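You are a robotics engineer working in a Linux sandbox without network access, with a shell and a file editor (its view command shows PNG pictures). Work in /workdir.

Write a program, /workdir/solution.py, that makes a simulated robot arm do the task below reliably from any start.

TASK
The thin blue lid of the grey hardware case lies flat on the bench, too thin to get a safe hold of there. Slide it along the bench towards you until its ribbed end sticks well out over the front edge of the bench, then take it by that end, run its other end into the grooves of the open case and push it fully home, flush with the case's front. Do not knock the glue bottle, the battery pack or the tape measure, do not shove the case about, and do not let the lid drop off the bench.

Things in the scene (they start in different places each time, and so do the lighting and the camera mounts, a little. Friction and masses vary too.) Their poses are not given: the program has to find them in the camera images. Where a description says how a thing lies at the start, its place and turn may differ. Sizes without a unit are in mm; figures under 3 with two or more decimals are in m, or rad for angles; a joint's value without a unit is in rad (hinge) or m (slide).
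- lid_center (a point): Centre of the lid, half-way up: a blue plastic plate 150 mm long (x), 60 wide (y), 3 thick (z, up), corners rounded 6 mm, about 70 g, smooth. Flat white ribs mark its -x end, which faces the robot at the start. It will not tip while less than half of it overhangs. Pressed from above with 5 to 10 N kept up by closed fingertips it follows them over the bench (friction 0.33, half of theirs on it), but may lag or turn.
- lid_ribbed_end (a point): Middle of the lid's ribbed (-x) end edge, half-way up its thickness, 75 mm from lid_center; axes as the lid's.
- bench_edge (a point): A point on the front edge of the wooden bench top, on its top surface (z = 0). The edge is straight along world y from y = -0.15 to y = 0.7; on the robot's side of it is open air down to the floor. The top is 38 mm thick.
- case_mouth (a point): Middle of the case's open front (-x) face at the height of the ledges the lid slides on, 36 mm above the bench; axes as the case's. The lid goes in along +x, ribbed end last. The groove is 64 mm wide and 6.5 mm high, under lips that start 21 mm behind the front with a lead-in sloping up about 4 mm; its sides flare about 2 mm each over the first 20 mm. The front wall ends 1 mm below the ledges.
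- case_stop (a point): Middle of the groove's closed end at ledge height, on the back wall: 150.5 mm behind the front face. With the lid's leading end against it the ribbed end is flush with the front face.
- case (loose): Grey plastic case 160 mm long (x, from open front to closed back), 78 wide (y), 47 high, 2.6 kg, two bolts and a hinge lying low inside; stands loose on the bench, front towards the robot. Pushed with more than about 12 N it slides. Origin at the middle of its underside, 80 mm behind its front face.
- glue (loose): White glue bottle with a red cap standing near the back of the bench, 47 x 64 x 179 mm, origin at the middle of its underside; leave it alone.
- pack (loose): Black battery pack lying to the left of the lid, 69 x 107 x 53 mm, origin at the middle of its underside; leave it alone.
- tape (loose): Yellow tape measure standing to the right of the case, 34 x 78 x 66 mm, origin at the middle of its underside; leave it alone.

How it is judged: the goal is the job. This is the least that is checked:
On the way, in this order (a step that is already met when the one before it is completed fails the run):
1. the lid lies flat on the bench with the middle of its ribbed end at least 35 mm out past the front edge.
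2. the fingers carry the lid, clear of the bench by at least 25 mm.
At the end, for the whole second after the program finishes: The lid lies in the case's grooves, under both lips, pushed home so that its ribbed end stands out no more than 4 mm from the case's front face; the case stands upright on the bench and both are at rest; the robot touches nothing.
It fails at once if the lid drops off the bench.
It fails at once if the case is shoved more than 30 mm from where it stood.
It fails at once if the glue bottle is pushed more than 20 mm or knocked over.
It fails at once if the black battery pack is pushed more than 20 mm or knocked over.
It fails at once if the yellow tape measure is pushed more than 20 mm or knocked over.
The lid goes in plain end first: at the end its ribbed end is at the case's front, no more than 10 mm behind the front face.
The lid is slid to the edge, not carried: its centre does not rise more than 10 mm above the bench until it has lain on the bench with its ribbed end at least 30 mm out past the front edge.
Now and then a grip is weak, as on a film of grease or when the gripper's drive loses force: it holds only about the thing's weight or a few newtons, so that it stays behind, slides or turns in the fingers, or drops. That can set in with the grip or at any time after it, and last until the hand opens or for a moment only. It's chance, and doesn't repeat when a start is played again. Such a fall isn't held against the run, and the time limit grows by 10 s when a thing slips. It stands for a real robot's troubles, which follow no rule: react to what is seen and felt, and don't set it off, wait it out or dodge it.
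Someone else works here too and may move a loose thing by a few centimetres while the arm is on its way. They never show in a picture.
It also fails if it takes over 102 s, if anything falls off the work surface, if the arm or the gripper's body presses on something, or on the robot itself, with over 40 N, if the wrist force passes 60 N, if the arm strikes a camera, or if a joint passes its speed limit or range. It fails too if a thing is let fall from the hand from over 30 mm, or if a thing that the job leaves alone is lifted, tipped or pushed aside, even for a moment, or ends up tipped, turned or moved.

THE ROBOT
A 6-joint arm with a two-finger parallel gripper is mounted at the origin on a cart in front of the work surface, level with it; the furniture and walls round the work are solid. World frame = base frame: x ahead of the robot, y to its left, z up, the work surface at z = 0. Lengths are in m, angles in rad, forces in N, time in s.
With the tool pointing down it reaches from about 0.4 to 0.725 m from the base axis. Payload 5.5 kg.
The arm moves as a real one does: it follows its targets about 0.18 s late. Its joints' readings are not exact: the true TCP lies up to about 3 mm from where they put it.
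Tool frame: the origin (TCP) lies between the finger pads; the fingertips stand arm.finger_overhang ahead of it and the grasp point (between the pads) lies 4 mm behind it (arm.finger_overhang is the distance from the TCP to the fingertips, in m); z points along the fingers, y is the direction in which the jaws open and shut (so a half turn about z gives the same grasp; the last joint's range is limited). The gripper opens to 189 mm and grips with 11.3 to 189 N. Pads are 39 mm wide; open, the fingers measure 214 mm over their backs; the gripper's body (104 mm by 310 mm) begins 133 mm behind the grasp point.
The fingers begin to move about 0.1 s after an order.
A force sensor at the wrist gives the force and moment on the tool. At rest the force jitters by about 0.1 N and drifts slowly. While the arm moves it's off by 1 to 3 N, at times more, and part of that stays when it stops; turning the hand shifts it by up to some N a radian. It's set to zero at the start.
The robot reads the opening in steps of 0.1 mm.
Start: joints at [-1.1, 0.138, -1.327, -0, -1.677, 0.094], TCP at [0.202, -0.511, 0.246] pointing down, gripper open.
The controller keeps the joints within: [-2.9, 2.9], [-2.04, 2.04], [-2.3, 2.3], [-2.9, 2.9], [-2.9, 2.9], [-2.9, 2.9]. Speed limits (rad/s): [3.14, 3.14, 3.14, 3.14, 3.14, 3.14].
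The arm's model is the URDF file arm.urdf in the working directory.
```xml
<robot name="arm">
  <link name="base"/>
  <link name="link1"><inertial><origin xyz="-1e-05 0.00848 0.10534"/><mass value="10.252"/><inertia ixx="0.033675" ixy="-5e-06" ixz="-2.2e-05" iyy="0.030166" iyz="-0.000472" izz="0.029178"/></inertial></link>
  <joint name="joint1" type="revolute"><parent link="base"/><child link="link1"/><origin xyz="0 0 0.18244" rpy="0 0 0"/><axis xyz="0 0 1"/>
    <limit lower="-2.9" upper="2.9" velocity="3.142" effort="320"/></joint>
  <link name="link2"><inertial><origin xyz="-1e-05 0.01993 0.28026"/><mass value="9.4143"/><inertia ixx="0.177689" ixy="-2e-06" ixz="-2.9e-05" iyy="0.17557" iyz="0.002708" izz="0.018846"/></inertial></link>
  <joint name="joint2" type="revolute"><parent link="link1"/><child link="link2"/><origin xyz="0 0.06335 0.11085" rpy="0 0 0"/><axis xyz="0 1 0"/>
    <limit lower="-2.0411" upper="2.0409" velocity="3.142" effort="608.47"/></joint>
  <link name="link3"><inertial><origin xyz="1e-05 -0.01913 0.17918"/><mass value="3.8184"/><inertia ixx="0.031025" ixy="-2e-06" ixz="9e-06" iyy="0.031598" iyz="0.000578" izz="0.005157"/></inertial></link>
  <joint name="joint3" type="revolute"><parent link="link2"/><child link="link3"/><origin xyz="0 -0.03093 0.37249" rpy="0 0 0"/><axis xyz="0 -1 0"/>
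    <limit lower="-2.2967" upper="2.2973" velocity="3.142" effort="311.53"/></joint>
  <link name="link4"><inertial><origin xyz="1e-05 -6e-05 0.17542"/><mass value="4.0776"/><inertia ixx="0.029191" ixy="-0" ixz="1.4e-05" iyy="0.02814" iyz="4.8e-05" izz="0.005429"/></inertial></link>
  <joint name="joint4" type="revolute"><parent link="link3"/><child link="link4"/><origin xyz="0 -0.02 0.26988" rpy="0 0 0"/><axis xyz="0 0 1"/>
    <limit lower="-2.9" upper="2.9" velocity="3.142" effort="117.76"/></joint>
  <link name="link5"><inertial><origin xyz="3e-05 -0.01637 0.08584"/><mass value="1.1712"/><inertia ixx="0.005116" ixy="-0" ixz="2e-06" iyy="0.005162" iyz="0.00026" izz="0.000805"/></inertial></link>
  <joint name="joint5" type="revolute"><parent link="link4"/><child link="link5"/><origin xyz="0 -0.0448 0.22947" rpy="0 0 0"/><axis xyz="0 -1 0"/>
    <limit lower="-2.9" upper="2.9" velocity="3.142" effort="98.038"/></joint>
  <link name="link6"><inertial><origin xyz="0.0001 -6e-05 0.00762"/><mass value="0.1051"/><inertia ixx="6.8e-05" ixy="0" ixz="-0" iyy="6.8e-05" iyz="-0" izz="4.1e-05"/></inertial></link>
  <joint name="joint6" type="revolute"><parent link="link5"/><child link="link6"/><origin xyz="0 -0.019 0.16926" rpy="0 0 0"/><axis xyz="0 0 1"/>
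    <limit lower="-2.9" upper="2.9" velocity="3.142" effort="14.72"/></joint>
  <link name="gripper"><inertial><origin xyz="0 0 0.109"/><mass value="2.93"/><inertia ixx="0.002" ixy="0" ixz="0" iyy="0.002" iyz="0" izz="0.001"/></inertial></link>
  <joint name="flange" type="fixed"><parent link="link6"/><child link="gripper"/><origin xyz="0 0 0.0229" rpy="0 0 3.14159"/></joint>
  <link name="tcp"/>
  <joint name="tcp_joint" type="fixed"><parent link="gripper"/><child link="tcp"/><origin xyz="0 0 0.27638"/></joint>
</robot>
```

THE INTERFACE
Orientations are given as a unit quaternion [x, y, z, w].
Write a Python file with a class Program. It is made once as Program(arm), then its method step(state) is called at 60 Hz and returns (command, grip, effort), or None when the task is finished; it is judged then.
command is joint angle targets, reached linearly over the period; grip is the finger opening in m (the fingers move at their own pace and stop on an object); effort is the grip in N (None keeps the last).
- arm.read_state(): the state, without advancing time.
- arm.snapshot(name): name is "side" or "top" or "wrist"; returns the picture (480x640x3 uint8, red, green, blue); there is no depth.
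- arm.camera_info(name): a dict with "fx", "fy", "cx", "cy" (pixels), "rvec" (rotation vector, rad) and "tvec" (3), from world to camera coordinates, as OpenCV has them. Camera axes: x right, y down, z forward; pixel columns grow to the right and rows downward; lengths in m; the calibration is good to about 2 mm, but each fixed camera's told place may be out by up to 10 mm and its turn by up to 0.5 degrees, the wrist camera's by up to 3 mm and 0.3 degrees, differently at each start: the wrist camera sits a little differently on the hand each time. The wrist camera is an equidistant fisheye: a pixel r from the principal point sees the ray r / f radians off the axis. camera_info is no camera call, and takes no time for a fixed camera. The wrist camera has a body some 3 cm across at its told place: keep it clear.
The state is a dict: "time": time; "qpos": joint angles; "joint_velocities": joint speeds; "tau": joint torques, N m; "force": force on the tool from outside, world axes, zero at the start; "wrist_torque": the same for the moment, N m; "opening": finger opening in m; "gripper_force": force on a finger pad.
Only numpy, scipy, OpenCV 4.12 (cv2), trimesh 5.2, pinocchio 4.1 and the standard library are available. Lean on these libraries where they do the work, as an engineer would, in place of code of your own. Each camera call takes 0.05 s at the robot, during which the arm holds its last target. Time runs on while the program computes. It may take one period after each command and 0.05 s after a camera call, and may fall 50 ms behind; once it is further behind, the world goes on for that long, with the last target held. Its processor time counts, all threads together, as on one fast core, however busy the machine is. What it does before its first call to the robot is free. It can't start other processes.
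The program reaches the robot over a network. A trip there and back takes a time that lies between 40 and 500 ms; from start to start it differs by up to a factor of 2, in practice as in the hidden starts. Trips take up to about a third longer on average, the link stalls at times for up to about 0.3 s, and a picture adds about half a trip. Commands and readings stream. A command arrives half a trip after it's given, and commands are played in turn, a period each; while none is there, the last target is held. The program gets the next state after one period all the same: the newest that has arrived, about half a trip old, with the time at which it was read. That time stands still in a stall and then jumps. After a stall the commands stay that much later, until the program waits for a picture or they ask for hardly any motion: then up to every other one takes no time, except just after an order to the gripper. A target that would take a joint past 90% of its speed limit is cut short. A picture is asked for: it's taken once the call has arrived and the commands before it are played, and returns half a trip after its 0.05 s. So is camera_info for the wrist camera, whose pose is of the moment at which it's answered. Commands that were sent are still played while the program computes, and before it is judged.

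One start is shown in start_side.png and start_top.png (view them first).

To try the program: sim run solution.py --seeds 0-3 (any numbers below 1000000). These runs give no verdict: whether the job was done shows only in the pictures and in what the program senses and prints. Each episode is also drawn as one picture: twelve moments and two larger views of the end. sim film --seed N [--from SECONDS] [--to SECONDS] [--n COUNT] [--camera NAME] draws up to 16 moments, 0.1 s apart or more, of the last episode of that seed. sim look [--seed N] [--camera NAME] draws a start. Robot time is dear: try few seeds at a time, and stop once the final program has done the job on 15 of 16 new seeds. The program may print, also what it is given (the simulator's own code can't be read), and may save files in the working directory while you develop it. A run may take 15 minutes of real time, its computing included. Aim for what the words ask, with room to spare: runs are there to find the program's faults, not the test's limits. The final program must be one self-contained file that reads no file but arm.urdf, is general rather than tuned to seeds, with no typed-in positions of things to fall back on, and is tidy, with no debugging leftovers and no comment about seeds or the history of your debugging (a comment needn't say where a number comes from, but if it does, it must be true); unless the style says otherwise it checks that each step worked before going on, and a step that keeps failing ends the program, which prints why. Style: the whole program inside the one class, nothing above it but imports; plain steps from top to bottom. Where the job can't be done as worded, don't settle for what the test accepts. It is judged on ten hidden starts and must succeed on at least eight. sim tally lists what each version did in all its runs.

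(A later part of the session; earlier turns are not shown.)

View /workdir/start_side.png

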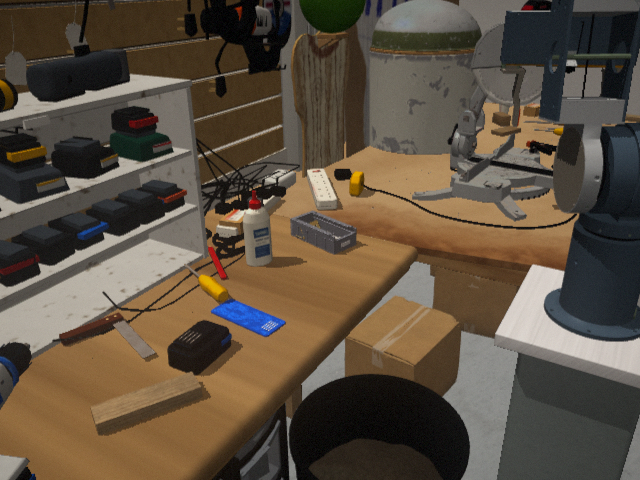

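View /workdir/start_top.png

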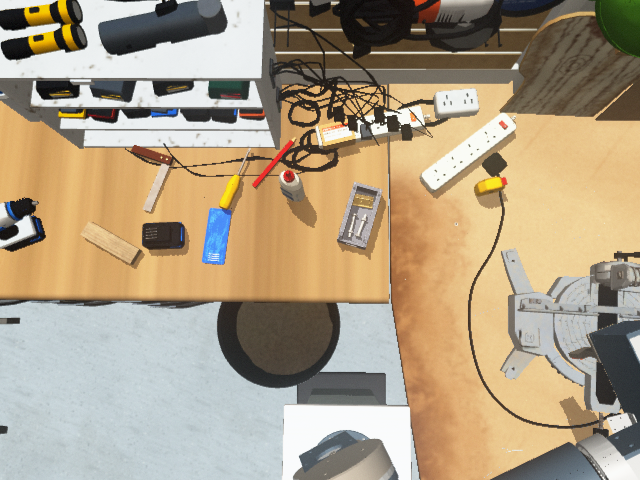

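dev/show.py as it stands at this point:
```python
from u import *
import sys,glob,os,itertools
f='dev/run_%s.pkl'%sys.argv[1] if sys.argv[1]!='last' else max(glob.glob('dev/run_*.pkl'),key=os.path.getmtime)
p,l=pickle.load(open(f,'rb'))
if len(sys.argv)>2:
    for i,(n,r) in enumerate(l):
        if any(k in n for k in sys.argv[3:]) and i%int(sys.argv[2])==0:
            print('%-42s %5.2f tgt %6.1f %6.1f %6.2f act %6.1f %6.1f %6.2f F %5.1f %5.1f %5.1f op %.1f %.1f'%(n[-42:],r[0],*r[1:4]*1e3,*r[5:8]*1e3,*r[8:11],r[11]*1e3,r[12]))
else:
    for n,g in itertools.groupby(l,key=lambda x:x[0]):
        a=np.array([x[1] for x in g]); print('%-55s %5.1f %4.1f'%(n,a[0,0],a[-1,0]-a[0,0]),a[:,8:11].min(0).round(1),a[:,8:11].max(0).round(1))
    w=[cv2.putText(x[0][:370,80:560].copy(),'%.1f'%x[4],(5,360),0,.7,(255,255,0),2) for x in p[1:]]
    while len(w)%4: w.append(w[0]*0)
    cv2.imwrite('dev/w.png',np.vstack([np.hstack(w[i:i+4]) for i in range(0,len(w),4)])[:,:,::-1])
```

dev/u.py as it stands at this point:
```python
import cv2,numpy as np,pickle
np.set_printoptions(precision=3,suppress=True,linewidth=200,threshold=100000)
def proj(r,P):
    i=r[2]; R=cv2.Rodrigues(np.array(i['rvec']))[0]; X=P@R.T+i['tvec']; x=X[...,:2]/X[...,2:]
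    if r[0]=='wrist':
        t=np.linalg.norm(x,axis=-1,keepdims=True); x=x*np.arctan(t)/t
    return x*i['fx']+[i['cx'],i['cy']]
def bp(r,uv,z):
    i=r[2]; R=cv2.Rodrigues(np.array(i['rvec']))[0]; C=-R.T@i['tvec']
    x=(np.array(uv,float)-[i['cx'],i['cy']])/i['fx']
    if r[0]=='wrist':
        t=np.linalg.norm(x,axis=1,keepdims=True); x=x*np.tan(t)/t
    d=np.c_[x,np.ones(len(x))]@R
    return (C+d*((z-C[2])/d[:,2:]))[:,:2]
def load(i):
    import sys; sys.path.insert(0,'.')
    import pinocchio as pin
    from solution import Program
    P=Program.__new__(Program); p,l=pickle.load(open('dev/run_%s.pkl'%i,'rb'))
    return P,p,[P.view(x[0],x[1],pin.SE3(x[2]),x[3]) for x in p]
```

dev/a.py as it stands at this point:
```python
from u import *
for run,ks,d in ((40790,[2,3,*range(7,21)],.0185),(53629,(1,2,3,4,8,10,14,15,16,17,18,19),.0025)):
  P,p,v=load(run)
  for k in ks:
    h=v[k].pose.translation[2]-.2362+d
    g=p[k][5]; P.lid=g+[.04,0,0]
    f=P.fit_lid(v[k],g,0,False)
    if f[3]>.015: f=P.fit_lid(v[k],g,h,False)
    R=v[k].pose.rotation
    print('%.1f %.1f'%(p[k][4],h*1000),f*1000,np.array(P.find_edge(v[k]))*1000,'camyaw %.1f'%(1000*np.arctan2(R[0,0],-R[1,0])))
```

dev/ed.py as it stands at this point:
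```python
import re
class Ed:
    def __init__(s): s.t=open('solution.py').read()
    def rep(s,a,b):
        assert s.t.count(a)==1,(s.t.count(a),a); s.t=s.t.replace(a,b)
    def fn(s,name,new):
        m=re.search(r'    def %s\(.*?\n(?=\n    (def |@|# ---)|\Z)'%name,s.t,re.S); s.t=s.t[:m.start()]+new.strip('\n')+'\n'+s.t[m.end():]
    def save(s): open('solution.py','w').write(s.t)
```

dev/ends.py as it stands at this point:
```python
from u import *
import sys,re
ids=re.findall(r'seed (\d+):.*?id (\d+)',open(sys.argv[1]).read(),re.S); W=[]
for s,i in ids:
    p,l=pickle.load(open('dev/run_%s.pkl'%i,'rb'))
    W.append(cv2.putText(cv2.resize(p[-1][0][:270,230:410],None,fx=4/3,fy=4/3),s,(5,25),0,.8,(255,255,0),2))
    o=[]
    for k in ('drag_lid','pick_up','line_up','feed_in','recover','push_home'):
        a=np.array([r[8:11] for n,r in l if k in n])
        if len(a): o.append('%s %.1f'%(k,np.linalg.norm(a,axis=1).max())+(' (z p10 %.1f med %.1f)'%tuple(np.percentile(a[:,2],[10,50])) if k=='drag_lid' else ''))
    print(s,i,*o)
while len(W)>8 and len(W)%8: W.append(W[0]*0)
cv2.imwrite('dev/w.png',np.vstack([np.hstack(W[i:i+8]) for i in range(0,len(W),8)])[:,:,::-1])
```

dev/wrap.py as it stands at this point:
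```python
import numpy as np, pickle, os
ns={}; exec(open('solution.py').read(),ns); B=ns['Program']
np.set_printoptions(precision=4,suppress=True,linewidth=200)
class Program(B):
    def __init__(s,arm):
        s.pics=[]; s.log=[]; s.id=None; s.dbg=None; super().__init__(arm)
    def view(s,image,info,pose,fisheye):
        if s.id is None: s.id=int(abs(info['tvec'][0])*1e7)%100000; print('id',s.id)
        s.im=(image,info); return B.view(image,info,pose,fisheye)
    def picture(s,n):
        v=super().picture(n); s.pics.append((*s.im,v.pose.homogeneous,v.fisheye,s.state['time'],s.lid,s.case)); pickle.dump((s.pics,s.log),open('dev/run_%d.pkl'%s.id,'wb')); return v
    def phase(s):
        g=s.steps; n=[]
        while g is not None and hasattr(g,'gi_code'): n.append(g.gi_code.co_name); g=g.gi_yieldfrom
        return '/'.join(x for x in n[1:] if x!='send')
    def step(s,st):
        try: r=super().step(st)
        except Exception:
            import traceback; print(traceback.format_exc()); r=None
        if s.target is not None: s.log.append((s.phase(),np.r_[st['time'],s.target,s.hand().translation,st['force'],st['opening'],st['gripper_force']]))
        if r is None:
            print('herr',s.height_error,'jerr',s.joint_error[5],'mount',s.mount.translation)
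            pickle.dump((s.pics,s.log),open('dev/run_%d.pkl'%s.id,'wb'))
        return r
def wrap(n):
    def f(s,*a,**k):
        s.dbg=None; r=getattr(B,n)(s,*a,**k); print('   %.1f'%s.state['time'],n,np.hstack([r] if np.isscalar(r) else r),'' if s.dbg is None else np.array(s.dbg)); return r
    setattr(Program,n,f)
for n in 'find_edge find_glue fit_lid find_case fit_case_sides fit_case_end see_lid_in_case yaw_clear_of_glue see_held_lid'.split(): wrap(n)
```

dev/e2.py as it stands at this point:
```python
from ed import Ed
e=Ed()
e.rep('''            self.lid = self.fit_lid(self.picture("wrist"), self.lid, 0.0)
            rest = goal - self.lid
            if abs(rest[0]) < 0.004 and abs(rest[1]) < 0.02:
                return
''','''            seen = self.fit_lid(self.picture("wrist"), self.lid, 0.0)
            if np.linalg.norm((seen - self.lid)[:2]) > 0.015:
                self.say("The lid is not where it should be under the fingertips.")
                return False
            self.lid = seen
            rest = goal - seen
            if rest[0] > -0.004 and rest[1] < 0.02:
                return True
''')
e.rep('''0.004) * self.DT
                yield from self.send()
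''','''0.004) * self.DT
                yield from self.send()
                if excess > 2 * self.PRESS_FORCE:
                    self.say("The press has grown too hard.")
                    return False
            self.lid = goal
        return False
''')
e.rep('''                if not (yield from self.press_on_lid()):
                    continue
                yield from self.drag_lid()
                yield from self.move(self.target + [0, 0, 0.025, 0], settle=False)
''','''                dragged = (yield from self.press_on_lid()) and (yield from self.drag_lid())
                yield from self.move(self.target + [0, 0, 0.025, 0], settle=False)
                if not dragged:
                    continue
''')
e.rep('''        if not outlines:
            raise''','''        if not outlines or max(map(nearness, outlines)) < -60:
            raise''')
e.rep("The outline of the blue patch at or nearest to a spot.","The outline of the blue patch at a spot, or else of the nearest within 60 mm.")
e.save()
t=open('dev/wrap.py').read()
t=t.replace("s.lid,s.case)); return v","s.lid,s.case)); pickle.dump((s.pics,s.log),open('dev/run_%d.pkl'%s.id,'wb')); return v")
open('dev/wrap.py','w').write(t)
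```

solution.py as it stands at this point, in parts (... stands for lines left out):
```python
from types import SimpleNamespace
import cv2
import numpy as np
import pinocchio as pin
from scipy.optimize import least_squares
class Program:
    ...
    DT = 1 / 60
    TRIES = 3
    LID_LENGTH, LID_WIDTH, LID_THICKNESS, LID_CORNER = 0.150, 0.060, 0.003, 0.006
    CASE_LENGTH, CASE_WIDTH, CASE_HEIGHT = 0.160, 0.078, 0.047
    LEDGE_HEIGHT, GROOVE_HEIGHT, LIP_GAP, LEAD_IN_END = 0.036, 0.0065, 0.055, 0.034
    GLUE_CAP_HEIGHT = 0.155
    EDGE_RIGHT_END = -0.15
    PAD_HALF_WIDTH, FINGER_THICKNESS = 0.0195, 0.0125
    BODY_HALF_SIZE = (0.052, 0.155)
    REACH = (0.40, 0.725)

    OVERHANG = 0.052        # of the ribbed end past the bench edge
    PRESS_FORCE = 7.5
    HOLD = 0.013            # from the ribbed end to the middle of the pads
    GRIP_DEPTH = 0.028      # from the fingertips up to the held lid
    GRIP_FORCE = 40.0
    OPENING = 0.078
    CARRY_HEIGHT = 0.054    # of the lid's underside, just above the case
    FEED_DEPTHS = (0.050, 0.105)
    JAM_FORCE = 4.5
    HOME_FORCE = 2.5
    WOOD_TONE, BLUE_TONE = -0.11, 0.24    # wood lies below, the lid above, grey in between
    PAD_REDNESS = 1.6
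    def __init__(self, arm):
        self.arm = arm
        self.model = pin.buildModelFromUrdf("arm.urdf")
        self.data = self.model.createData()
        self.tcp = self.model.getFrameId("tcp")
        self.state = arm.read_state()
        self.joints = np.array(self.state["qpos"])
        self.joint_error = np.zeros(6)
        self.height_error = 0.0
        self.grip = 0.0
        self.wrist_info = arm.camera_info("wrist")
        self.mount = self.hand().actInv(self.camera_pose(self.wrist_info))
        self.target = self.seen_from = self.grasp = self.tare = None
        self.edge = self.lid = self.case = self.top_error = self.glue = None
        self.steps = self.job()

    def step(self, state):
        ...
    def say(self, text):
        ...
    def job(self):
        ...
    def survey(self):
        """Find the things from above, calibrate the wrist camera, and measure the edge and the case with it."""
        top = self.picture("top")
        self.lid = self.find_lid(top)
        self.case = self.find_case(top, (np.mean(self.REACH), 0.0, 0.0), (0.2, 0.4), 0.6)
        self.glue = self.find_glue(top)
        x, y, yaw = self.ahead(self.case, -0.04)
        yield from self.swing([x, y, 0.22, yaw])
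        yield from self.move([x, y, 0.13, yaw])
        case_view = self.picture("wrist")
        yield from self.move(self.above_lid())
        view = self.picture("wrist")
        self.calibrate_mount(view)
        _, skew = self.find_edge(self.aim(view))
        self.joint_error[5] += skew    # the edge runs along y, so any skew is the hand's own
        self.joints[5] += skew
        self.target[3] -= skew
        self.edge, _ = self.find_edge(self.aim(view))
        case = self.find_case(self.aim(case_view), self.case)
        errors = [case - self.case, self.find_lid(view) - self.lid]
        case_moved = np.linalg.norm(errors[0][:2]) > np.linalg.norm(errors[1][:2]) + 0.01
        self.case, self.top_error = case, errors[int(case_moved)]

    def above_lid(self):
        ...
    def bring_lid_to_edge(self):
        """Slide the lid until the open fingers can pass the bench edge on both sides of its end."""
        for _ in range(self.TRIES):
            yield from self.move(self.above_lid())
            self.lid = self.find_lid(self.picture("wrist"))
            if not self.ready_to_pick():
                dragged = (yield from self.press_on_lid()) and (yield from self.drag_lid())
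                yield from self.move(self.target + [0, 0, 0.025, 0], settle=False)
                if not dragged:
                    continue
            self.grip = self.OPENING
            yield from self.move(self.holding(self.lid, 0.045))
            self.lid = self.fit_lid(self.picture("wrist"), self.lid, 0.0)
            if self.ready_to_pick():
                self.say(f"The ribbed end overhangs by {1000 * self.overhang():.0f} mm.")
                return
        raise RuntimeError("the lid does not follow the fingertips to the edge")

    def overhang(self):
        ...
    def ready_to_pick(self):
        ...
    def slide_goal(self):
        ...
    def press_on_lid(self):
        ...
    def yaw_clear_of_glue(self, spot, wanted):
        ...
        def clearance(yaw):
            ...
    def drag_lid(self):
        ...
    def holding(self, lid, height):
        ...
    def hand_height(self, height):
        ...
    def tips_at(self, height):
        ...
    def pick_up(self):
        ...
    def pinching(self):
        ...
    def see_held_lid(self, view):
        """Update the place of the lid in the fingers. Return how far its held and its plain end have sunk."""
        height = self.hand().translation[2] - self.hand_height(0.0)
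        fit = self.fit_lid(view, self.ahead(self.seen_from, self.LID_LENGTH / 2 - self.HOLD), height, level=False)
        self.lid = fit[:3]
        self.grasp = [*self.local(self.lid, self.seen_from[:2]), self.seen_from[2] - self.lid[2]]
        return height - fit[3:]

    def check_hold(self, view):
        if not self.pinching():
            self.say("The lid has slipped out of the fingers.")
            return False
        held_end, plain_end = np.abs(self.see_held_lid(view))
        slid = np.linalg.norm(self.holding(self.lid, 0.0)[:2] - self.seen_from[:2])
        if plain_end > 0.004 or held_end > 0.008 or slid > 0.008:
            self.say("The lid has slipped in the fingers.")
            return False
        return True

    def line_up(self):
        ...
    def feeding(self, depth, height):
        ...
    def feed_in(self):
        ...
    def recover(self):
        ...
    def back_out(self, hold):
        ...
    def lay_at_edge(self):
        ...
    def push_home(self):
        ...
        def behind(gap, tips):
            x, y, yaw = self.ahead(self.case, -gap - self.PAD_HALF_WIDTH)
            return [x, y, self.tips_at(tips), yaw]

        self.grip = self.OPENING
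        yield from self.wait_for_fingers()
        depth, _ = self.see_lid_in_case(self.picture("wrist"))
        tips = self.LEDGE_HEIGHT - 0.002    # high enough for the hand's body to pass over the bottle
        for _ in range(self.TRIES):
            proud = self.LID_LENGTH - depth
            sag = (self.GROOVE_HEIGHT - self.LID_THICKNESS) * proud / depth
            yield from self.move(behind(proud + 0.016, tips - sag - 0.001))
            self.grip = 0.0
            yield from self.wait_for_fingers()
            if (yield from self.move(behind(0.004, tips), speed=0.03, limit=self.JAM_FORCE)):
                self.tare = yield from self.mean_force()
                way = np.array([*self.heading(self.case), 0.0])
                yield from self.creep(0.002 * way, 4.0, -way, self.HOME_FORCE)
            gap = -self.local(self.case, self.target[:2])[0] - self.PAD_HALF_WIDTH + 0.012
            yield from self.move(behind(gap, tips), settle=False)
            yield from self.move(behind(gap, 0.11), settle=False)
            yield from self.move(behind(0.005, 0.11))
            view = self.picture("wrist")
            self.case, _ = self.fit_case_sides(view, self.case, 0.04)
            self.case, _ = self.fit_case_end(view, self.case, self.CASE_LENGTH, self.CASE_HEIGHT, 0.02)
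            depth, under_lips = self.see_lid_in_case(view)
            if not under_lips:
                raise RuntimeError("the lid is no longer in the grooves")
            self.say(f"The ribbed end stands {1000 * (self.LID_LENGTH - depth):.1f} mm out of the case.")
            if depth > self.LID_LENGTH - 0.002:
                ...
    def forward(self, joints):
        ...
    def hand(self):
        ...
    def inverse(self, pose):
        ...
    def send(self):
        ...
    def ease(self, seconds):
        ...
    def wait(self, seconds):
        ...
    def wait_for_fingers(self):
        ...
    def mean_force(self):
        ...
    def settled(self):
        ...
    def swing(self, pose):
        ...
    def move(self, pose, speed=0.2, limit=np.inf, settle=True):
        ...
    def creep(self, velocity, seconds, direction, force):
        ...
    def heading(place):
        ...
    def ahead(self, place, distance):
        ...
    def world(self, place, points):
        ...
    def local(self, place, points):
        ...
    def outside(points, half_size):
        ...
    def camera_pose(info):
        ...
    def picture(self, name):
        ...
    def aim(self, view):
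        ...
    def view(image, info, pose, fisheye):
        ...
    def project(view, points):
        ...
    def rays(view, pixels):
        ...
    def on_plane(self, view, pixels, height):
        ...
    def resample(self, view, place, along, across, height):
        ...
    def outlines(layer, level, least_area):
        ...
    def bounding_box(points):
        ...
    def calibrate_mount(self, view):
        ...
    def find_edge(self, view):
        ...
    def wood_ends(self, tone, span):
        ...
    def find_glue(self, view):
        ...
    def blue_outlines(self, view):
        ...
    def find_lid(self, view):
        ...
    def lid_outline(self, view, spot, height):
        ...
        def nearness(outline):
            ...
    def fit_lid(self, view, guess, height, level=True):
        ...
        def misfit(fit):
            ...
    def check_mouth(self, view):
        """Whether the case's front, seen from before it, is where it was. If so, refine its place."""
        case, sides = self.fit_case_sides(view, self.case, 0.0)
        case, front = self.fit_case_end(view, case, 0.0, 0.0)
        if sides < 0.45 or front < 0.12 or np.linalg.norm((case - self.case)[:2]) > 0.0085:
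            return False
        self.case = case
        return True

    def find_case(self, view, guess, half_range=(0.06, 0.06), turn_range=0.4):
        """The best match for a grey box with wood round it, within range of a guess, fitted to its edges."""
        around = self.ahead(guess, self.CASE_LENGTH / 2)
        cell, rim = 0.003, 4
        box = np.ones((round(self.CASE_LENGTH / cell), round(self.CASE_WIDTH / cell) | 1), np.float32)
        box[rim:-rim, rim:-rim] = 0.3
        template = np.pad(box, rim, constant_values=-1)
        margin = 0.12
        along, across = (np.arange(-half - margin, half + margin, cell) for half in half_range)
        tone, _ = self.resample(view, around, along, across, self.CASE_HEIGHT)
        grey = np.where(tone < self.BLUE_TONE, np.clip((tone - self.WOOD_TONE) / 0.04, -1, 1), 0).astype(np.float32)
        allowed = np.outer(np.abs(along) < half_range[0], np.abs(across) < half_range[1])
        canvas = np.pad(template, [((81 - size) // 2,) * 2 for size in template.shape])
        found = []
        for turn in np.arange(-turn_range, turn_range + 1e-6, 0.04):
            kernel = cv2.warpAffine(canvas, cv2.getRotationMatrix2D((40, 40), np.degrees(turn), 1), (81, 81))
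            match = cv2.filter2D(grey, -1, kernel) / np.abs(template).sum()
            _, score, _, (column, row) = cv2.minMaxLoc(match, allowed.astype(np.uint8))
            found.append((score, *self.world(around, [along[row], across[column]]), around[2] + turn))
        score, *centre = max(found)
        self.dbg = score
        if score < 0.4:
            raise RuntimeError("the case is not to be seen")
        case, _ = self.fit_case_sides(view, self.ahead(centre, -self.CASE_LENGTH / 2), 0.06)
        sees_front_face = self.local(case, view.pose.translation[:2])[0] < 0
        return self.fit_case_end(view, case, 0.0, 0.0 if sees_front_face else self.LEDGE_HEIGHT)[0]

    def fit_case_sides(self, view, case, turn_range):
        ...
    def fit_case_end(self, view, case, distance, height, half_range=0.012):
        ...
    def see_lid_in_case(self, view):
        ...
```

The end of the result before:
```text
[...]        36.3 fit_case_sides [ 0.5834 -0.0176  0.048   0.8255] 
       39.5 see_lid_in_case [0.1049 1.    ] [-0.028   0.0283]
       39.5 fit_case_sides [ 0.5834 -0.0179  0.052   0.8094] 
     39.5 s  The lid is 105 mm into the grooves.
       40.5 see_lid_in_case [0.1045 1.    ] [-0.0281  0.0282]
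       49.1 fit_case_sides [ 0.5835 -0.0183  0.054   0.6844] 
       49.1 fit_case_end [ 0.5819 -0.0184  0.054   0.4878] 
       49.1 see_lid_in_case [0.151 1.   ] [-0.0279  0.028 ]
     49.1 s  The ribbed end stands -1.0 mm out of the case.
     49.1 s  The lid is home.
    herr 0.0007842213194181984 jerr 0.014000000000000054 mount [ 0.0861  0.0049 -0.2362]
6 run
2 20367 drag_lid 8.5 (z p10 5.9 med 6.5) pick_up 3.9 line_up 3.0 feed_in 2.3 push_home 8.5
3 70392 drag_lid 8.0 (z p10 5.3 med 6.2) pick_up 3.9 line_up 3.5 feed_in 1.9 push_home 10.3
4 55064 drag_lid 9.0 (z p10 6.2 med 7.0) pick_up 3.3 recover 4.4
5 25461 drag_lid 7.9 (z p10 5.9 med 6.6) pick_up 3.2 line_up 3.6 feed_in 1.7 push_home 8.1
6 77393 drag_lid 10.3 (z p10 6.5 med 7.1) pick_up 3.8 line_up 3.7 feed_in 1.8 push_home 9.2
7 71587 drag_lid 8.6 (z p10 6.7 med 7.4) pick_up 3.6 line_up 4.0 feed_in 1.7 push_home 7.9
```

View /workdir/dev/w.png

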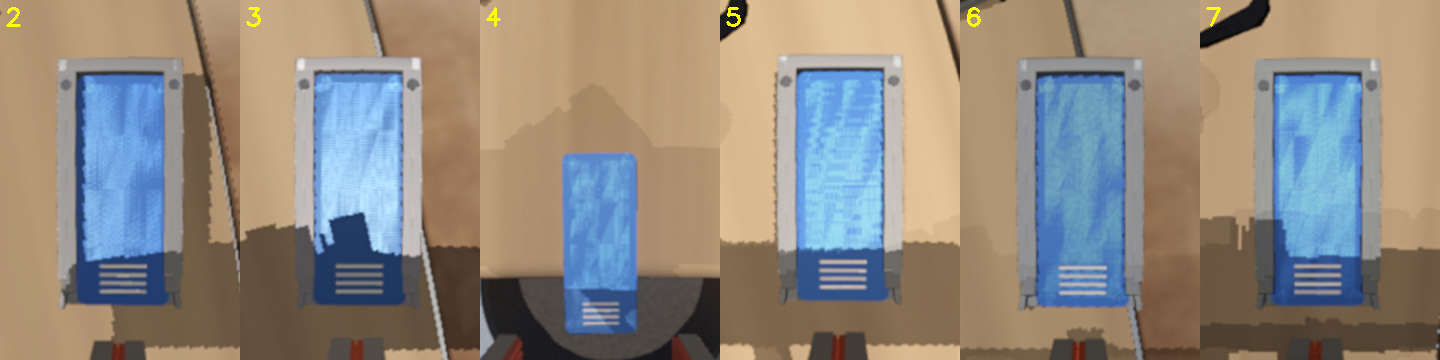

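```bash
cd /workdir; sed -n '/seed 4:/,/herr/p' dev/o.txt | grep fit_lid; python3 dev/show.py 55064 12 pick_up | cut -c42- | awk '$1>24&&$1<44'; cat > dev/a.py <<'E'
from u import *
P,p,v=load(55064)
ks=[k for k in range(len(p)) if any(abs(p[k][4]-t)<.1 for t in (22.4,27.5,38.3,43.6,59.7))]
for k in ks: print(p[k][4],P.fit_lid(v[k],p[k][5],0.02,False)*1000)
z=lambda im,x,y,W,H,k:cv2.resize(im[y:y+H,x:x+W],None,fx=k,fy=k,interpolation=cv2.INTER_CUBIC)
W=[]
for k in ks[:4]:
    im=z(p[k][0],240,50,160,300,3)
    for o in P.blue_outlines(v[k]):
        for q in ((o-[240,50])*3+1)[::6]: cv2.circle(im,tuple(q.round().astype(int)),0,(255,255,0))
    W.append(im)
cv2.imwrite('dev/w.png',np.hstack(W)[:,:,::-1])
E
python3 dev/a.py
```

View /workdir/dev/w.png

```text
       0.4 fit_lid [0.557  0.2244 0.1854] 
       7.1 fit_lid [0.5642 0.2231 0.1948] 
       9.0 fit_lid [0.5642 0.223  0.1946] 
       11.3 fit_lid [0.565  0.2238 0.1941] 
       15.2 fit_lid [0.5637 0.2241 0.1901] 
       20.3 fit_lid [0.4366 0.2258 0.0021] 
       22.4 fit_lid [0.436  0.2256 0.0041] 
       27.5 fit_lid [0.4619 0.2256 0.0088 0.0518 0.0496] 
       28.9 fit_lid [0.4464 0.2255 0.0047 0.0516 0.0497] 
       35.0 fit_lid [0.4378 0.2249 0.0063] 
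       35.0 fit_lid [ 0.4384  0.2249  0.0064 -0.0027 -0.0063] 
       36.2 fit_lid [0.4375 0.2253 0.0057] 
       38.3 fit_lid [0.4376 0.2251 0.006 ] 
       43.6 fit_lid [0.4635 0.2251 0.0095 0.0509 0.0412] 
       44.9 fit_lid [0.4467 0.2247 0.0038 0.0509 0.0413] 
       51.2 fit_lid [0.4376 0.2243 0.0021] 
       51.2 fit_lid [ 0.4377  0.2243  0.0021 -0.0039 -0.0032] 
       52.5 fit_lid [0.4377 0.2244 0.0019] 
       54.5 fit_lid [0.4375 0.2244 0.0029] 
       59.7 fit_lid [0.4635 0.2242 0.0103 0.0517 0.0497] 
       61.0 fit_lid [0.4463 0.2244 0.0071 0.0515 0.0497] 
       67.0 fit_lid [0.4377 0.2237 0.0086] 
       67.0 fit_lid [ 0.4381  0.2238  0.009  -0.0029 -0.0053] 
  24.11 tgt  374.1  225.4 -16.59 act  374.0  225.6  -8.57 F   0.9   0.2  -0.0 op 78.0 0.0
  24.31 tgt  374.0  225.3 -17.81 act  374.0  225.5 -13.65 F   0.6   0.3   0.1 op 78.0 0.0
  24.48 tgt  374.0  225.3 -17.81 act  373.9  225.5 -16.44 F   0.8   0.1  -0.5 op 78.0 0.0
  24.71 tgt  374.0  225.3 -17.81 act  373.9  225.5 -17.68 F   0.4   0.5   0.2 op 78.0 0.0
  24.88 tgt  374.0  225.3 -17.81 act  373.9  225.5 -17.78 F   0.6   0.2  -0.1 op 76.8 0.0
  25.11 tgt  374.0  225.3 -17.81 act  373.9  225.5 -17.80 F   0.9  -0.0   0.2 op 58.1 40.0
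  25.29 tgt  374.0  225.3 -17.50 act  374.0  225.5 -17.79 F   0.9   0.0   0.3 op 58.1 40.0
  25.48 tgt  374.0  225.3 -10.56 act  374.0  225.5 -17.79 F   1.0   0.2   0.2 op 58.1 40.0
  25.71 tgt  374.0  225.3   2.59 act  373.8  225.4 -17.79 F   2.2   1.3  -0.6 op 58.1 40.0
  25.90 tgt  374.0  225.3  16.02 act  370.0  222.4 -12.20 F   0.2  -0.8  -1.2 op 58.1 40.0
  26.10 tgt  374.0  225.3  23.65 act  372.6  224.5   3.53 F   0.6  -0.1   0.0 op 58.1 40.0
  26.30 tgt  377.7  225.4  25.95 act  373.6  225.3  15.19 F   0.4   0.3  -1.0 op 58.1 40.0
  26.49 tgt  391.3  225.4  32.49 act  373.9  225.5  22.11 F  -0.7   0.3  -0.4 op 58.1 40.0
  26.71 tgt  399.0  225.4  36.19 act  379.3  226.9  28.08 F   0.6   0.4  -0.1 op 58.1 40.0
  26.91 tgt  399.0  225.4  36.19 act  391.3  226.3  33.30 F   0.4   0.8   0.1 op 58.1 40.0
  27.11 tgt  399.0  225.4  36.19 act  398.1  225.7  35.95 F   0.7   0.2  -0.2 op 58.1 40.0
  38.33 tgt  375.5  224.9  27.16 act  375.5  225.1  27.24 F   0.5  -0.4   0.1 op 78.0 0.0
  38.53 tgt  375.5  224.9  25.54 act  375.5  225.1  27.20 F   0.3  -0.3   0.1 op 78.0 0.0
  38.74 tgt  375.5  224.9  21.66 act  375.5  225.1  26.70 F   0.5   0.2   0.1 op 78.0 0.0
  38.91 tgt  375.6  224.9  15.94 act  375.5  225.1  24.88 F  -0.2   0.1  -0.4 op 78.0 0.0
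  39.12 tgt  375.6  224.8   9.01 act  375.4  225.0  21.35 F   0.8   0.1   0.3 op 78.0 0.0
  39.34 tgt  375.6  224.8   1.60 act  375.5  225.1  15.91 F   0.6   0.1  -0.2 op 78.0 0.0
  39.53 tgt  375.6  224.8  -5.47 act  375.4  225.0   9.41 F   0.5  -0.1   0.2 op 78.0 0.0
  39.74 tgt  375.6  224.7 -11.43 act  375.4  225.0   1.81 F   0.3   0.2  -0.5 op 78.0 0.0
  39.94 tgt  375.6  224.7 -15.65 act  375.4  225.0  -5.19 F   0.4   0.4  -0.1 op 78.0 0.0
  40.13 tgt  375.6  224.7 -17.67 act  375.4  225.0 -10.90 F   0.6  -0.1  -0.3 op 78.0 0.0
  40.34 tgt  375.6  224.7 -17.81 act  375.4  225.0 -15.33 F   0.5  -0.4   0.1 op 78.0 0.0
  40.52 tgt  375.6  224.7 -17.81 act  375.4  225.0 -17.27 F   0.7  -0.3  -0.0 op 78.0 0.0
  40.72 tgt  375.6  224.7 -17.81 act  375.4  225.0 -17.74 F   0.7  -0.3  -0.0 op 78.0 0.0
  40.94 tgt  375.6  224.7 -17.81 act  375.4  225.0 -17.80 F   1.0  -0.2   0.5 op 58.3 40.2
  41.13 tgt  375.6  224.7 -17.81 act  375.4  225.0 -17.81 F   0.6  -0.5   0.1 op 58.5 16.9
  41.33 tgt  375.6  224.7 -17.81 act  375.4  225.0 -17.80 F   0.5  -0.4  -0.0 op 58.9 9.0
  41.54 tgt  375.6  224.7 -14.47 act  375.5  224.8 -17.80 F   0.6  -0.1   0.2 op 58.9 9.0
  41.74 tgt  375.6  224.7  -3.30 act  375.6  224.7 -17.80 F   0.7   0.1   0.1 op 58.9 9.0
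  41.94 tgt  375.6  224.7  10.81 act  373.3  223.0 -16.68 F   0.5  -0.1  -0.8 op 58.9 9.0
  42.12 tgt  375.6  224.7  21.48 act  372.6  222.5  -6.17 F   1.1  -0.9  -0.8 op 58.2 40.1
  42.34 tgt  376.2  224.7  24.45 act  374.9  224.2  10.79 F   0.2   0.0  -0.2 op 58.1 40.0
  42.54 tgt  386.9  224.8  29.61 act  375.5  224.7  20.98 F   1.1   0.6  -0.1 op 58.1 40.0
  42.74 tgt  399.2  224.8  35.49 act  378.9  225.2  26.46 F   0.1  -0.1   0.1 op 58.1 40.0
  42.93 tgt  400.6  224.8  36.19 act  389.6  225.3  31.82 F   0.4  -0.1   0.1 op 58.1 40.0
  43.11 tgt  400.6  224.8  36.19 act  398.2  225.1  35.37 F   1.7   0.4  -0.6 op 58.1 40.0
22.4083 [436.706 225.655   4.877  -2.41   -4.168]
27.5167 [461.854 225.576   8.811  51.751  49.611]
38.3167 [438.279 225.092   6.303  -2.52   -4.105]
43.5917 [463.47  225.078   9.478  50.863  41.203]
59.6667 [463.506 224.232  10.329  51.68   49.691]
```

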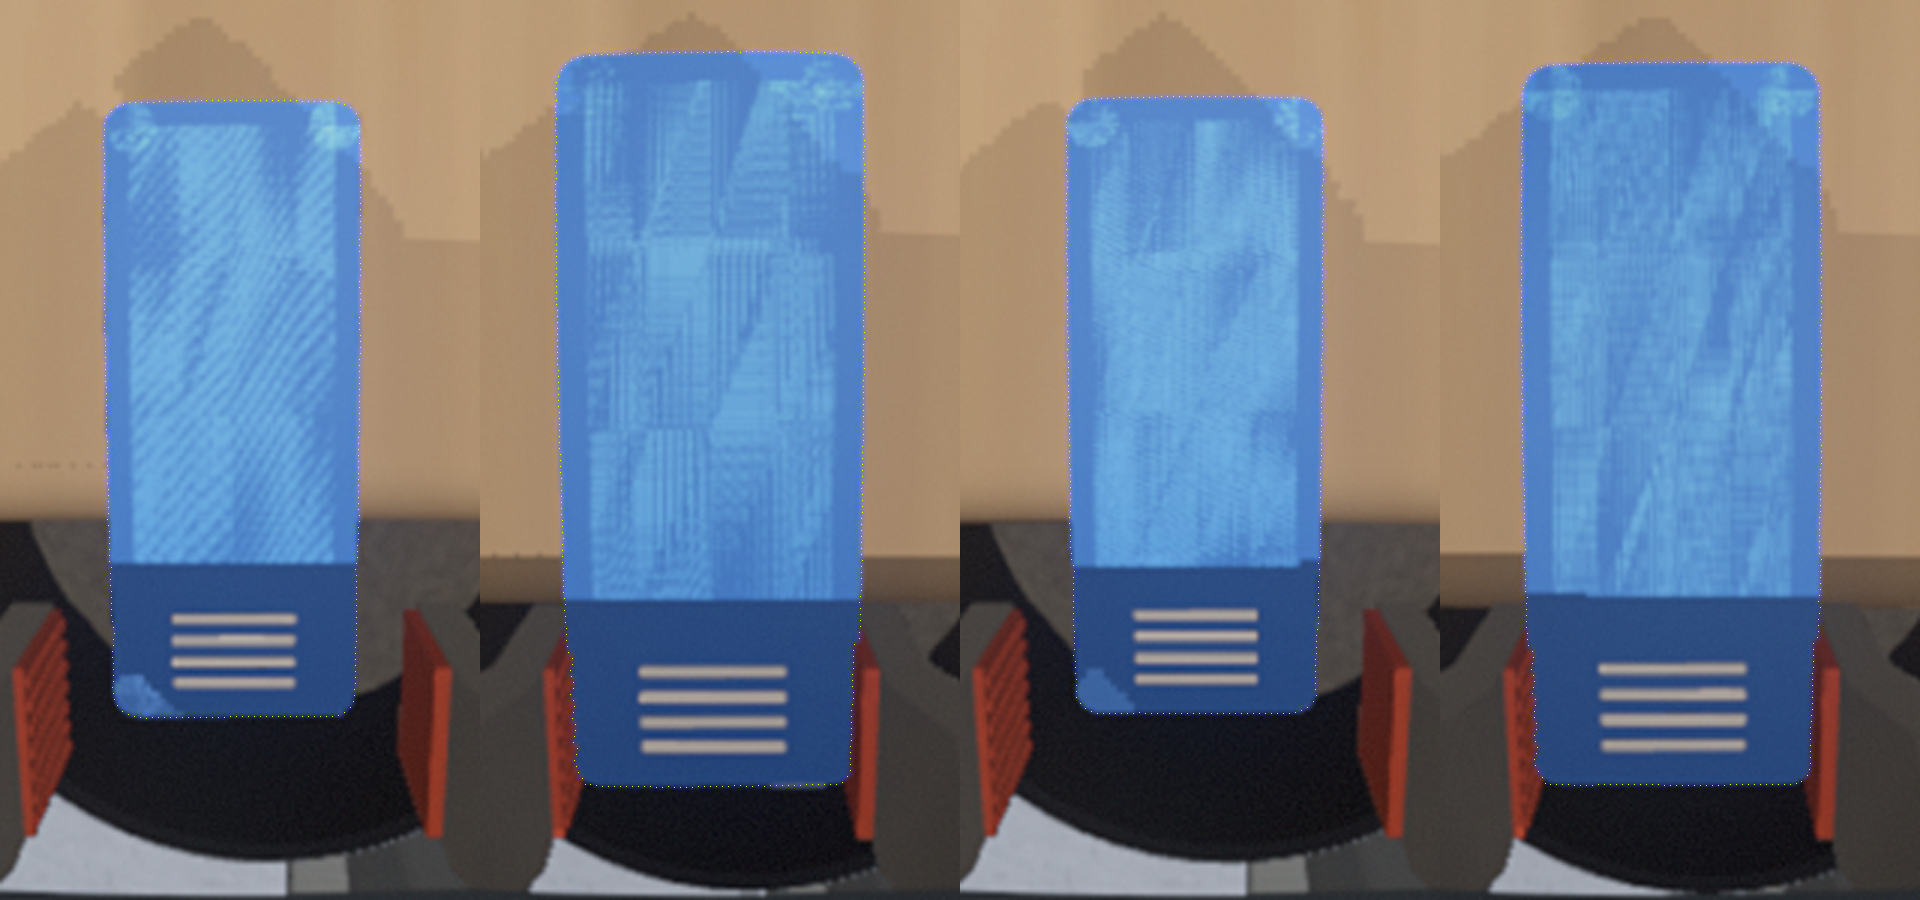

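```bash
cd /workdir; cat > dev/e6.py <<'E'
from ed import Ed
e=Ed()
e.rep('''            self.lid = self.fit_lid(self.picture("wrist"), self.lid, 0.0)
            if self.ready_to_pick():
''','''            view = self.picture("wrist")
            self.lid = self.fit_lid(view, self.lid, 0.0)
            if self.ready_to_pick():
                self.level_bias = self.fit_lid(view, self.lid, 0.0, level=False)[3:]
''')
e.rep("return height - fit[3:]","return height + self.level_bias - fit[3:]")
e.rep("self.grasp = self.tare","self.grasp = self.level_bias = self.tare")
e.rep("plain_end > 0.004 or held_end > 0.008","plain_end > 0.003 or held_end > 0.004")
e.rep("TRIES = 3","TRIES = 4")
e.fn('fit_case_end','''
    def fit_case_end(self, view, case, back=False):
        """Shift the case's place lengthwise onto its front or back outline. Also return how clear that is."""
        if back:
            shifts, across = np.arange(0.02, -0.02, -0.0002), np.r_[-0.037:-0.031:0.001, 0.032:0.038:0.001]
            distance, height = self.CASE_LENGTH, self.CASE_HEIGHT
        else:
            shifts, across = np.arange(-0.012, 0.012, 0.0002), np.arange(-0.036, 0.037, 0.001)
            sees_front_face = self.local(case, view.pose.translation[:2])[0] < 0
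            distance, height = 0.0, 0.0 if sees_front_face else self.LEDGE_HEIGHT
        tone, _ = self.resample(view, case, distance + shifts, across, height)
        clarity = self.wood_ends(tone, 4).mean(axis=1)
        return self.ahead(case, shifts[clarity.argmax()]), clarity.max()
''')
e.rep('''        sees_front_face = self.local(case, view.pose.translation[:2])[0] < 0
        return self.fit_case_end(view, case, 0.0, 0.0 if sees_front_face else self.LEDGE_HEIGHT)[0]''','''        return self.fit_case_end(view, case)[0]''')
e.rep("self.fit_case_end(view, case, 0.0, 0.0)","self.fit_case_end(view, case)")
e.rep("self.case, self.CASE_LENGTH, self.CASE_HEIGHT, 0.02)","self.case, back=True)")
e.rep("if depth > self.LID_LENGTH - 0.002:","if stopped and abs(self.LID_LENGTH - depth) < 0.003:")
e.rep('''            if (yield from self.move(behind(0.004, tips), speed=0.03, limit=self.JAM_FORCE)):
''','''            stopped = not (yield from self.move(behind(0.004, tips), speed=0.03, limit=self.JAM_FORCE))
            if not stopped:
''')
e.rep("                yield from self.creep(0.002","                stopped = yield from self.creep(0.002")
e.rep("PRESS_FORCE = 7.5","PRESS_FORCE = 7.5")
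e.save()
E
python3 dev/e6.py; cat > dev/inj.py <<'E'
exec(open('dev/wrap.py').read())
W=Program
MODE=eval(open('dev/mode.txt').read())
class Program(W):
    n=None
    def step(s,st):
        r=W.step(s,st)
        if r is None or s.target is None: return r
        kind,val,dur=MODE.get(s.id,(None,0,0)); ph=s.phase()
        if kind=='case' and s.n is None and 'pick_up' in ph: s.case=s.case+val; s.n=0; print('INJECT case')
        if s.n is None and (('line_up' in ph and kind=='carry' and s.target[1]<s.case[1]+val) or ('feed_in' in ph and kind=='feed' and s.local(s.case,s.target[:2])[0]+.137>val)):
            s.n=dur; print('INJECT drop',st['time'])
        if s.n: s.n-=1; return r[0],.061,r[2]
        return r
E
echo "{55064:('case',np.array([.02,-.025,.1]),0),25461:('feed',.015,20),77393:('carry',.15,20),71587:('feed',.042,20)}" > dev/mode.txt
sim run dev/inj.py --seeds 4-7 > dev/o.txt; grep -v  -e find_glue -e drawn -e printed dev/o.txt | awk '!($1+0>0 && $1+0<20)'; python3 dev/ends.py dev/o.txt
```

View /workdir/dev/w.png

```text
seed 4: ran (55.89 s, 1.29 s of it while the program computed)
  peaks (forces smoothed over 0.04 s; joint_speed as a share of its limit): {'wrist_N': 8.15, 'joint_speed': 0.29}
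    id 55064
       21.8 fit_lid [0.4359 0.2257 0.005 ] 
       21.8 fit_lid [ 0.4365  0.2257  0.0054 -0.0025 -0.0039] 
     21.8 s  The ribbed end overhangs by 52 mm.
    INJECT case
       26.9 fit_lid [0.4617 0.2257 0.0101 0.0516 0.0497] 
       26.9 see_held_lid [-0.0002  0.0004] 
       29.9 fit_lid [ 0.4965 -0.1167 -0.2221  0.0513  0.0498] 
       29.9 see_held_lid [0.0001 0.0002] 
       29.9 fit_case_sides [ 0.5882 -0.1337 -0.222   0.1689] 
       29.9 fit_case_end [ 0.596  -0.1354 -0.222   0.0141] 
     29.9 s  The case has been moved.
       32.2 fit_case_sides [ 0.5529 -0.1064 -0.338   0.5086] 
       32.2 fit_case_end [ 0.5578 -0.1081 -0.338   0.3821] 
       32.2 find_case [ 0.5578 -0.1081 -0.338 ] 
       34.6 fit_lid [ 0.4791 -0.0823 -0.3249  0.0516  0.0496] 
       34.6 see_held_lid [-0.0001  0.0004] 
       34.6 fit_case_sides [ 0.5671 -0.1124 -0.324   0.7774] 
       34.6 fit_case_end [ 0.5673 -0.1125 -0.324   0.559 ] 
       36.6 fit_lid [ 0.4839 -0.0847 -0.3237  0.0369  0.035 ] 
       36.6 see_held_lid [-0.0002  0.0003] 
       36.6 fit_case_sides [ 0.5673 -0.1125 -0.324   0.8621] 
       36.6 fit_case_end [ 0.5673 -0.1125 -0.324   0.5602] 
       40.2 see_lid_in_case [0.0494 1.    ] [-0.0273  0.028 ]
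       40.2 fit_case_sides [ 0.5674 -0.1123 -0.324   0.7289] 
       43.5 see_lid_in_case [0.1042 1.    ] [-0.0274  0.028 ]
       43.5 fit_case_sides [ 0.5675 -0.1121 -0.324   0.7032] 
     43.5 s  The lid is 104 mm into the grooves.
       44.6 see_lid_in_case [0.1038 1.    ] [-0.0276  0.0277]
       54.4 fit_case_sides [ 0.5674 -0.1123 -0.324   0.6482] 
       54.4 fit_case_end [ 0.5663 -0.1119 -0.324   0.4652] 
       54.4 see_lid_in_case [0.1508 1.    ] [-0.0275  0.0278]
     54.4 s  The ribbed end stands -0.8 mm out of the case.
     54.4 s  The lid is home.
    herr 0.0006967024833978257 jerr 0.018000000000000058 mount [ 0.084   0.0041 -0.2362]
seed 5: ran (85.23 s, 0.92 s of it while the program computed)
  peaks (forces smoothed over 0.04 s; joint_speed as a share of its limit): {'wrist_N': 26.13, 'joint_speed': 0.31}
    id 25461
       20.3 fit_lid [0.4379 0.2346 0.0026] 
       22.6 fit_lid [0.4381 0.2354 0.0042] 
       22.6 fit_lid [ 0.4382  0.2354  0.0046 -0.0012 -0.0023] 
     22.6 s  The ribbed end overhangs by 51 mm.
       27.8 fit_lid [0.4631 0.2355 0.0068 0.0525 0.0522] 
       27.8 see_held_lid [ 0.0003 -0.0005] 
       30.0 fit_lid [ 0.4785  0.0317 -0.2296  0.0523  0.052 ] 
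       30.0 see_held_lid [ 0.0005 -0.0003] 
       30.0 fit_case_sides [ 0.5691  0.01   -0.23    0.7476] 
       30.0 fit_case_end [ 0.5695  0.0099 -0.23    0.5367] 
       32.0 fit_lid [ 0.4838  0.03   -0.2307  0.0376  0.0369] 
       32.0 see_held_lid [ 0.0004 -0.    ] 
       32.0 fit_case_sides [ 0.5695  0.0101 -0.23    0.8388] 
       32.0 fit_case_end [ 0.5695  0.0101 -0.23    0.5621] 
    INJECT drop 33.3833
       35.4 see_lid_in_case [0.0125 0.    ] 
     35.4 s  The lid has not gone under the lips.
       37.8 fit_lid [ 0.5162  0.0219 -0.2607] 
       37.8 fit_lid [ 0.5114  0.0247 -0.2329 -0.0001  0.0362] 
     37.8 s  The lid leans on the case.
       47.1 fit_lid [ 0.4901  0.0291 -0.2349] 
       47.1 yaw_clear_of_glue [-0.2349] 
       49.2 fit_lid [ 0.4908  0.0295 -0.2406] 
       53.8 fit_lid [ 0.4895  0.0292 -0.2354] 
       56.8 fit_lid [ 0.4382  0.0283 -0.0056] 
       58.9 fit_lid [ 0.4379  0.0281 -0.0055] 
       58.9 fit_lid [ 0.4381  0.0281 -0.0055 -0.0012 -0.0031] 
     58.9 s  The ribbed end overhangs by 51 mm.
       64.1 fit_lid [ 0.4629  0.0281 -0.0017  0.0523  0.0519] 
       64.1 see_held_lid [ 0.0004 -0.001 ] 
       65.6 fit_lid [ 0.4788  0.0315 -0.2302  0.0526  0.0517] 
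       65.6 see_held_lid [ 0.0001 -0.0008] 
       65.6 fit_case_sides [ 0.5695  0.0101 -0.23    0.7623] 
       65.6 fit_case_end [ 0.5697  0.0101 -0.23    0.5315] 
       67.6 fit_lid [ 0.484   0.0302 -0.2307  0.0379  0.0368] 
       67.6 see_held_lid [ 0.0001 -0.0008] 
       67.6 fit_case_sides [ 0.5697  0.0101 -0.23    0.8556] 
       67.6 fit_case_end [ 0.5697  0.0101 -0.23    0.5757] 
       71.1 see_lid_in_case [0.05 1.  ] [-0.0274  0.0282]
       71.1 fit_case_sides [ 0.5698  0.0103 -0.23    0.7472] 
       74.3 see_lid_in_case [0.1048 1.    ] [-0.0276  0.0282]
       74.3 fit_case_sides [ 0.5698  0.0104 -0.232   0.7174] 
     74.3 s  The lid is 105 mm into the grooves.
       75.4 see_lid_in_case [0.1045 1.    ] [-0.0276  0.0281]
       83.7 fit_case_sides [ 0.5698  0.0102 -0.232   0.6805] 
       83.7 fit_case_end [ 0.5682  0.0106 -0.232   0.4278] 
       83.7 see_lid_in_case [0.1513 1.    ] [-0.0276  0.0277]
     83.7 s  The ribbed end stands -1.3 mm out of the case.
     83.7 s  The lid is home.
    herr 0.0005347337876560714 jerr 0.012000000000000052 mount [ 0.0833  0.0031 -0.2362]
seed 6: ran (76.6 s, 0.89 s of it while the program computed)
  peaks (forces smoothed over 0.04 s; joint_speed as a share of its limit): {'wrist_N': 10.08, 'joint_speed': 0.3}
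    id 77393
       20.9 fit_lid [0.4364 0.2673 0.0002] 
       23.1 fit_lid [ 0.4364  0.2671 -0.0005] 
       23.1 fit_lid [ 0.4367  0.2671 -0.0005  0.0022  0.0005] 
     23.1 s  The ribbed end overhangs by 51 mm.
       28.5 fit_lid [0.4618 0.2671 0.0012 0.0564 0.0539] 
       28.5 see_held_lid [-0.0002  0.0006] 
    INJECT drop 29.675
     31.5 s  The lid has slipped out of the fingers.
       33.9 fit_lid [ 0.507   0.0542 -0.1003] 
       33.9 fit_lid [ 0.507   0.0542 -0.0998  0.0001 -0.0002] 
       35.8 fit_lid [ 0.5071  0.0537 -0.1002] 
       35.8 yaw_clear_of_glue [-0.1002] 
       38.3 fit_lid [ 0.5072  0.0539 -0.1004] 
       42.8 fit_lid [ 0.5062  0.0539 -0.1   ] 
       46.2 fit_lid [ 0.4368  0.0536 -0.0036] 
       48.6 fit_lid [ 0.4368  0.0534 -0.0049] 
       48.6 fit_lid [ 0.4372  0.0534 -0.0045  0.0021 -0.0004] 
     48.6 s  The ribbed end overhangs by 51 mm.
       54.0 fit_lid [ 0.4622  0.053  -0.0017  0.0562  0.0536] 
       54.0 see_held_lid [-0.  0.] 
       55.9 fit_lid [ 0.5311 -0.0589 -0.1985  0.0558  0.0535] 
       55.9 see_held_lid [0.0003 0.0001] 
       55.9 fit_case_sides [ 0.6222 -0.0772 -0.198   1.0758] 
       55.9 fit_case_end [ 0.6238 -0.0775 -0.198   0.5858] 
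       58.0 fit_lid [ 0.5375 -0.0601 -0.1979  0.041   0.0387] 
       58.0 see_held_lid [0.0003 0.0001] 
       58.0 fit_case_sides [ 0.6238 -0.0777 -0.198   1.1367] 
       58.0 fit_case_end [ 0.624  -0.0778 -0.198   0.6217] 
       61.6 see_lid_in_case [0.0501 1.    ] [-0.028   0.0285]
       61.6 fit_case_sides [ 0.6239 -0.0779 -0.194   0.9445] 
       65.0 see_lid_in_case [0.1052 1.    ] [-0.0282  0.0286]
       65.0 fit_case_sides [ 0.624  -0.0774 -0.2     0.889 ] 
     65.0 s  The lid is 105 mm into the grooves.
       66.2 see_lid_in_case [0.105 1.   ] [-0.0282  0.0283]
       75.0 fit_case_sides [ 0.624  -0.0776 -0.2     0.7379] 
       75.0 fit_case_end [ 0.623  -0.0774 -0.2     0.4851] 
       75.0 see_lid_in_case [0.1501 1.    ] [-0.0279  0.028 ]
     75.0 s  The ribbed end stands -0.1 mm out of the case.
     75.0 s  The lid is home.
    herr 0.0005576744543388627 jerr 0.016000000000000056 mount [ 0.0861  0.003  -0.2362]
seed 7: ran (75.01 s, 0.78 s of it while the program computed)
  peaks (forces smoothed over 0.04 s; joint_speed as a share of its limit): {'wrist_N': 7.51, 'joint_speed': 0.3}
    id 71587
       20.3 fit_lid [ 0.4368  0.3351 -0.0002] 
       22.4 fit_lid [0.4366 0.3351 0.0004] 
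       22.4 fit_lid [ 0.4366  0.3351  0.0008 -0.0006 -0.0006] 
     22.4 s  The ribbed end overhangs by 51 mm.
       27.5 fit_lid [0.4621 0.3349 0.0054 0.0536 0.0529] 
       27.5 see_held_lid [-0.0002  0.0005] 
       30.6 fit_lid [ 0.4899 -0.0228  0.0529  0.0541  0.0524] 
       30.6 see_held_lid [-0.0008  0.001 ] 
       30.6 fit_case_sides [ 0.5826 -0.018   0.052   0.9057] 
       30.6 fit_case_end [ 0.5834 -0.0179  0.052   0.5613] 
       32.6 fit_lid [ 0.4955 -0.0226  0.0515  0.0394  0.0376] 
       32.6 see_held_lid [-0.0008  0.001 ] 
       32.6 fit_case_sides [ 0.5834 -0.0177  0.052   0.9418] 
       32.6 fit_case_end [ 0.5834 -0.0177  0.052   0.6006] 
    INJECT drop 34.8083
       36.7 see_lid_in_case [0.0355 0.    ] [-0.0277  0.028 ]
     36.7 s  The lid has not gone under the lips.
       40.3 fit_lid [ 0.4406 -0.0227  0.003   0.0267  0.038 ] 
       40.3 see_held_lid [ 0.0106 -0.0007] 
       45.6 fit_lid [ 0.4385 -0.0231  0.005 ] 
       45.6 fit_lid [ 0.4388 -0.0231  0.005  -0.0001 -0.0027] 
       46.9 fit_lid [ 0.4387 -0.0233  0.005 ] 
       48.9 fit_lid [ 0.4394 -0.0228  0.0053] 
       48.9 fit_lid [ 0.4394 -0.0228  0.0054 -0.0005 -0.0015] 
     48.9 s  The ribbed end overhangs by 49 mm.
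       53.9 fit_lid [ 0.4649 -0.0228  0.0094  0.054   0.0519] 
       53.9 see_held_lid [-0.0005  0.0005] 
       55.2 fit_lid [ 0.4905 -0.0224  0.052   0.0541  0.0519] 
       55.2 see_held_lid [-0.0006  0.0006] 
       55.2 fit_case_sides [ 0.5834 -0.0177  0.052   0.9073] 
       55.2 fit_case_end [ 0.5832 -0.0177  0.052   0.5604] 
       57.3 fit_lid [ 0.4954 -0.0225  0.0523  0.0394  0.0371] 
       57.3 see_held_lid [-0.0007  0.0006] 
       57.3 fit_case_sides [ 0.5832 -0.0177  0.052   0.9415] 
       57.3 fit_case_end [ 0.5834 -0.0177  0.052   0.6008] 
       60.9 see_lid_in_case [0.0502 1.    ] [-0.0278  0.0281]
       60.9 fit_case_sides [ 0.5834 -0.0179  0.054   0.8221] 
       64.1 see_lid_in_case [0.1048 1.    ] [-0.0282  0.0282]
       64.1 fit_case_sides [ 0.5835 -0.0181  0.054   0.8137] 
     64.1 s  The lid is 105 mm into the grooves.
       65.1 see_lid_in_case [0.1045 1.    ] [-0.028   0.0283]
       73.5 fit_case_sides [ 0.5835 -0.0181  0.054   0.6675] 
       73.5 fit_case_end [ 0.5821 -0.0182  0.054   0.4748] 
       73.5 see_lid_in_case [0.1508 1.    ] [-0.028   0.0279]
     73.5 s  The ribbed end stands -0.8 mm out of the case.
     73.5 s  The lid is home.
    herr 0.0007944992686371825 jerr 0.014000000000000054 mount [ 0.0861  0.0049 -0.2362]
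4 55064 drag_lid 8.8 (z p10 5.9 med 6.5) pick_up 2.6 line_up 3.8 feed_in 1.7 push_home 6.4
5 25461 drag_lid 10.5 (z p10 6.2 med 7.0) pick_up 3.7 line_up 3.7 feed_in 34.3 recover 4.4 push_home 8.2
6 77393 drag_lid 10.6 (z p10 6.3 med 7.2) pick_up 4.0 line_up 4.4 feed_in 2.4 recover 2.7 push_home 9.0
7 71587 drag_lid 7.4 (z p10 5.5 med 6.2) pick_up 3.6 line_up 4.0 feed_in 3.2 recover 2.3 push_home 7.6
```

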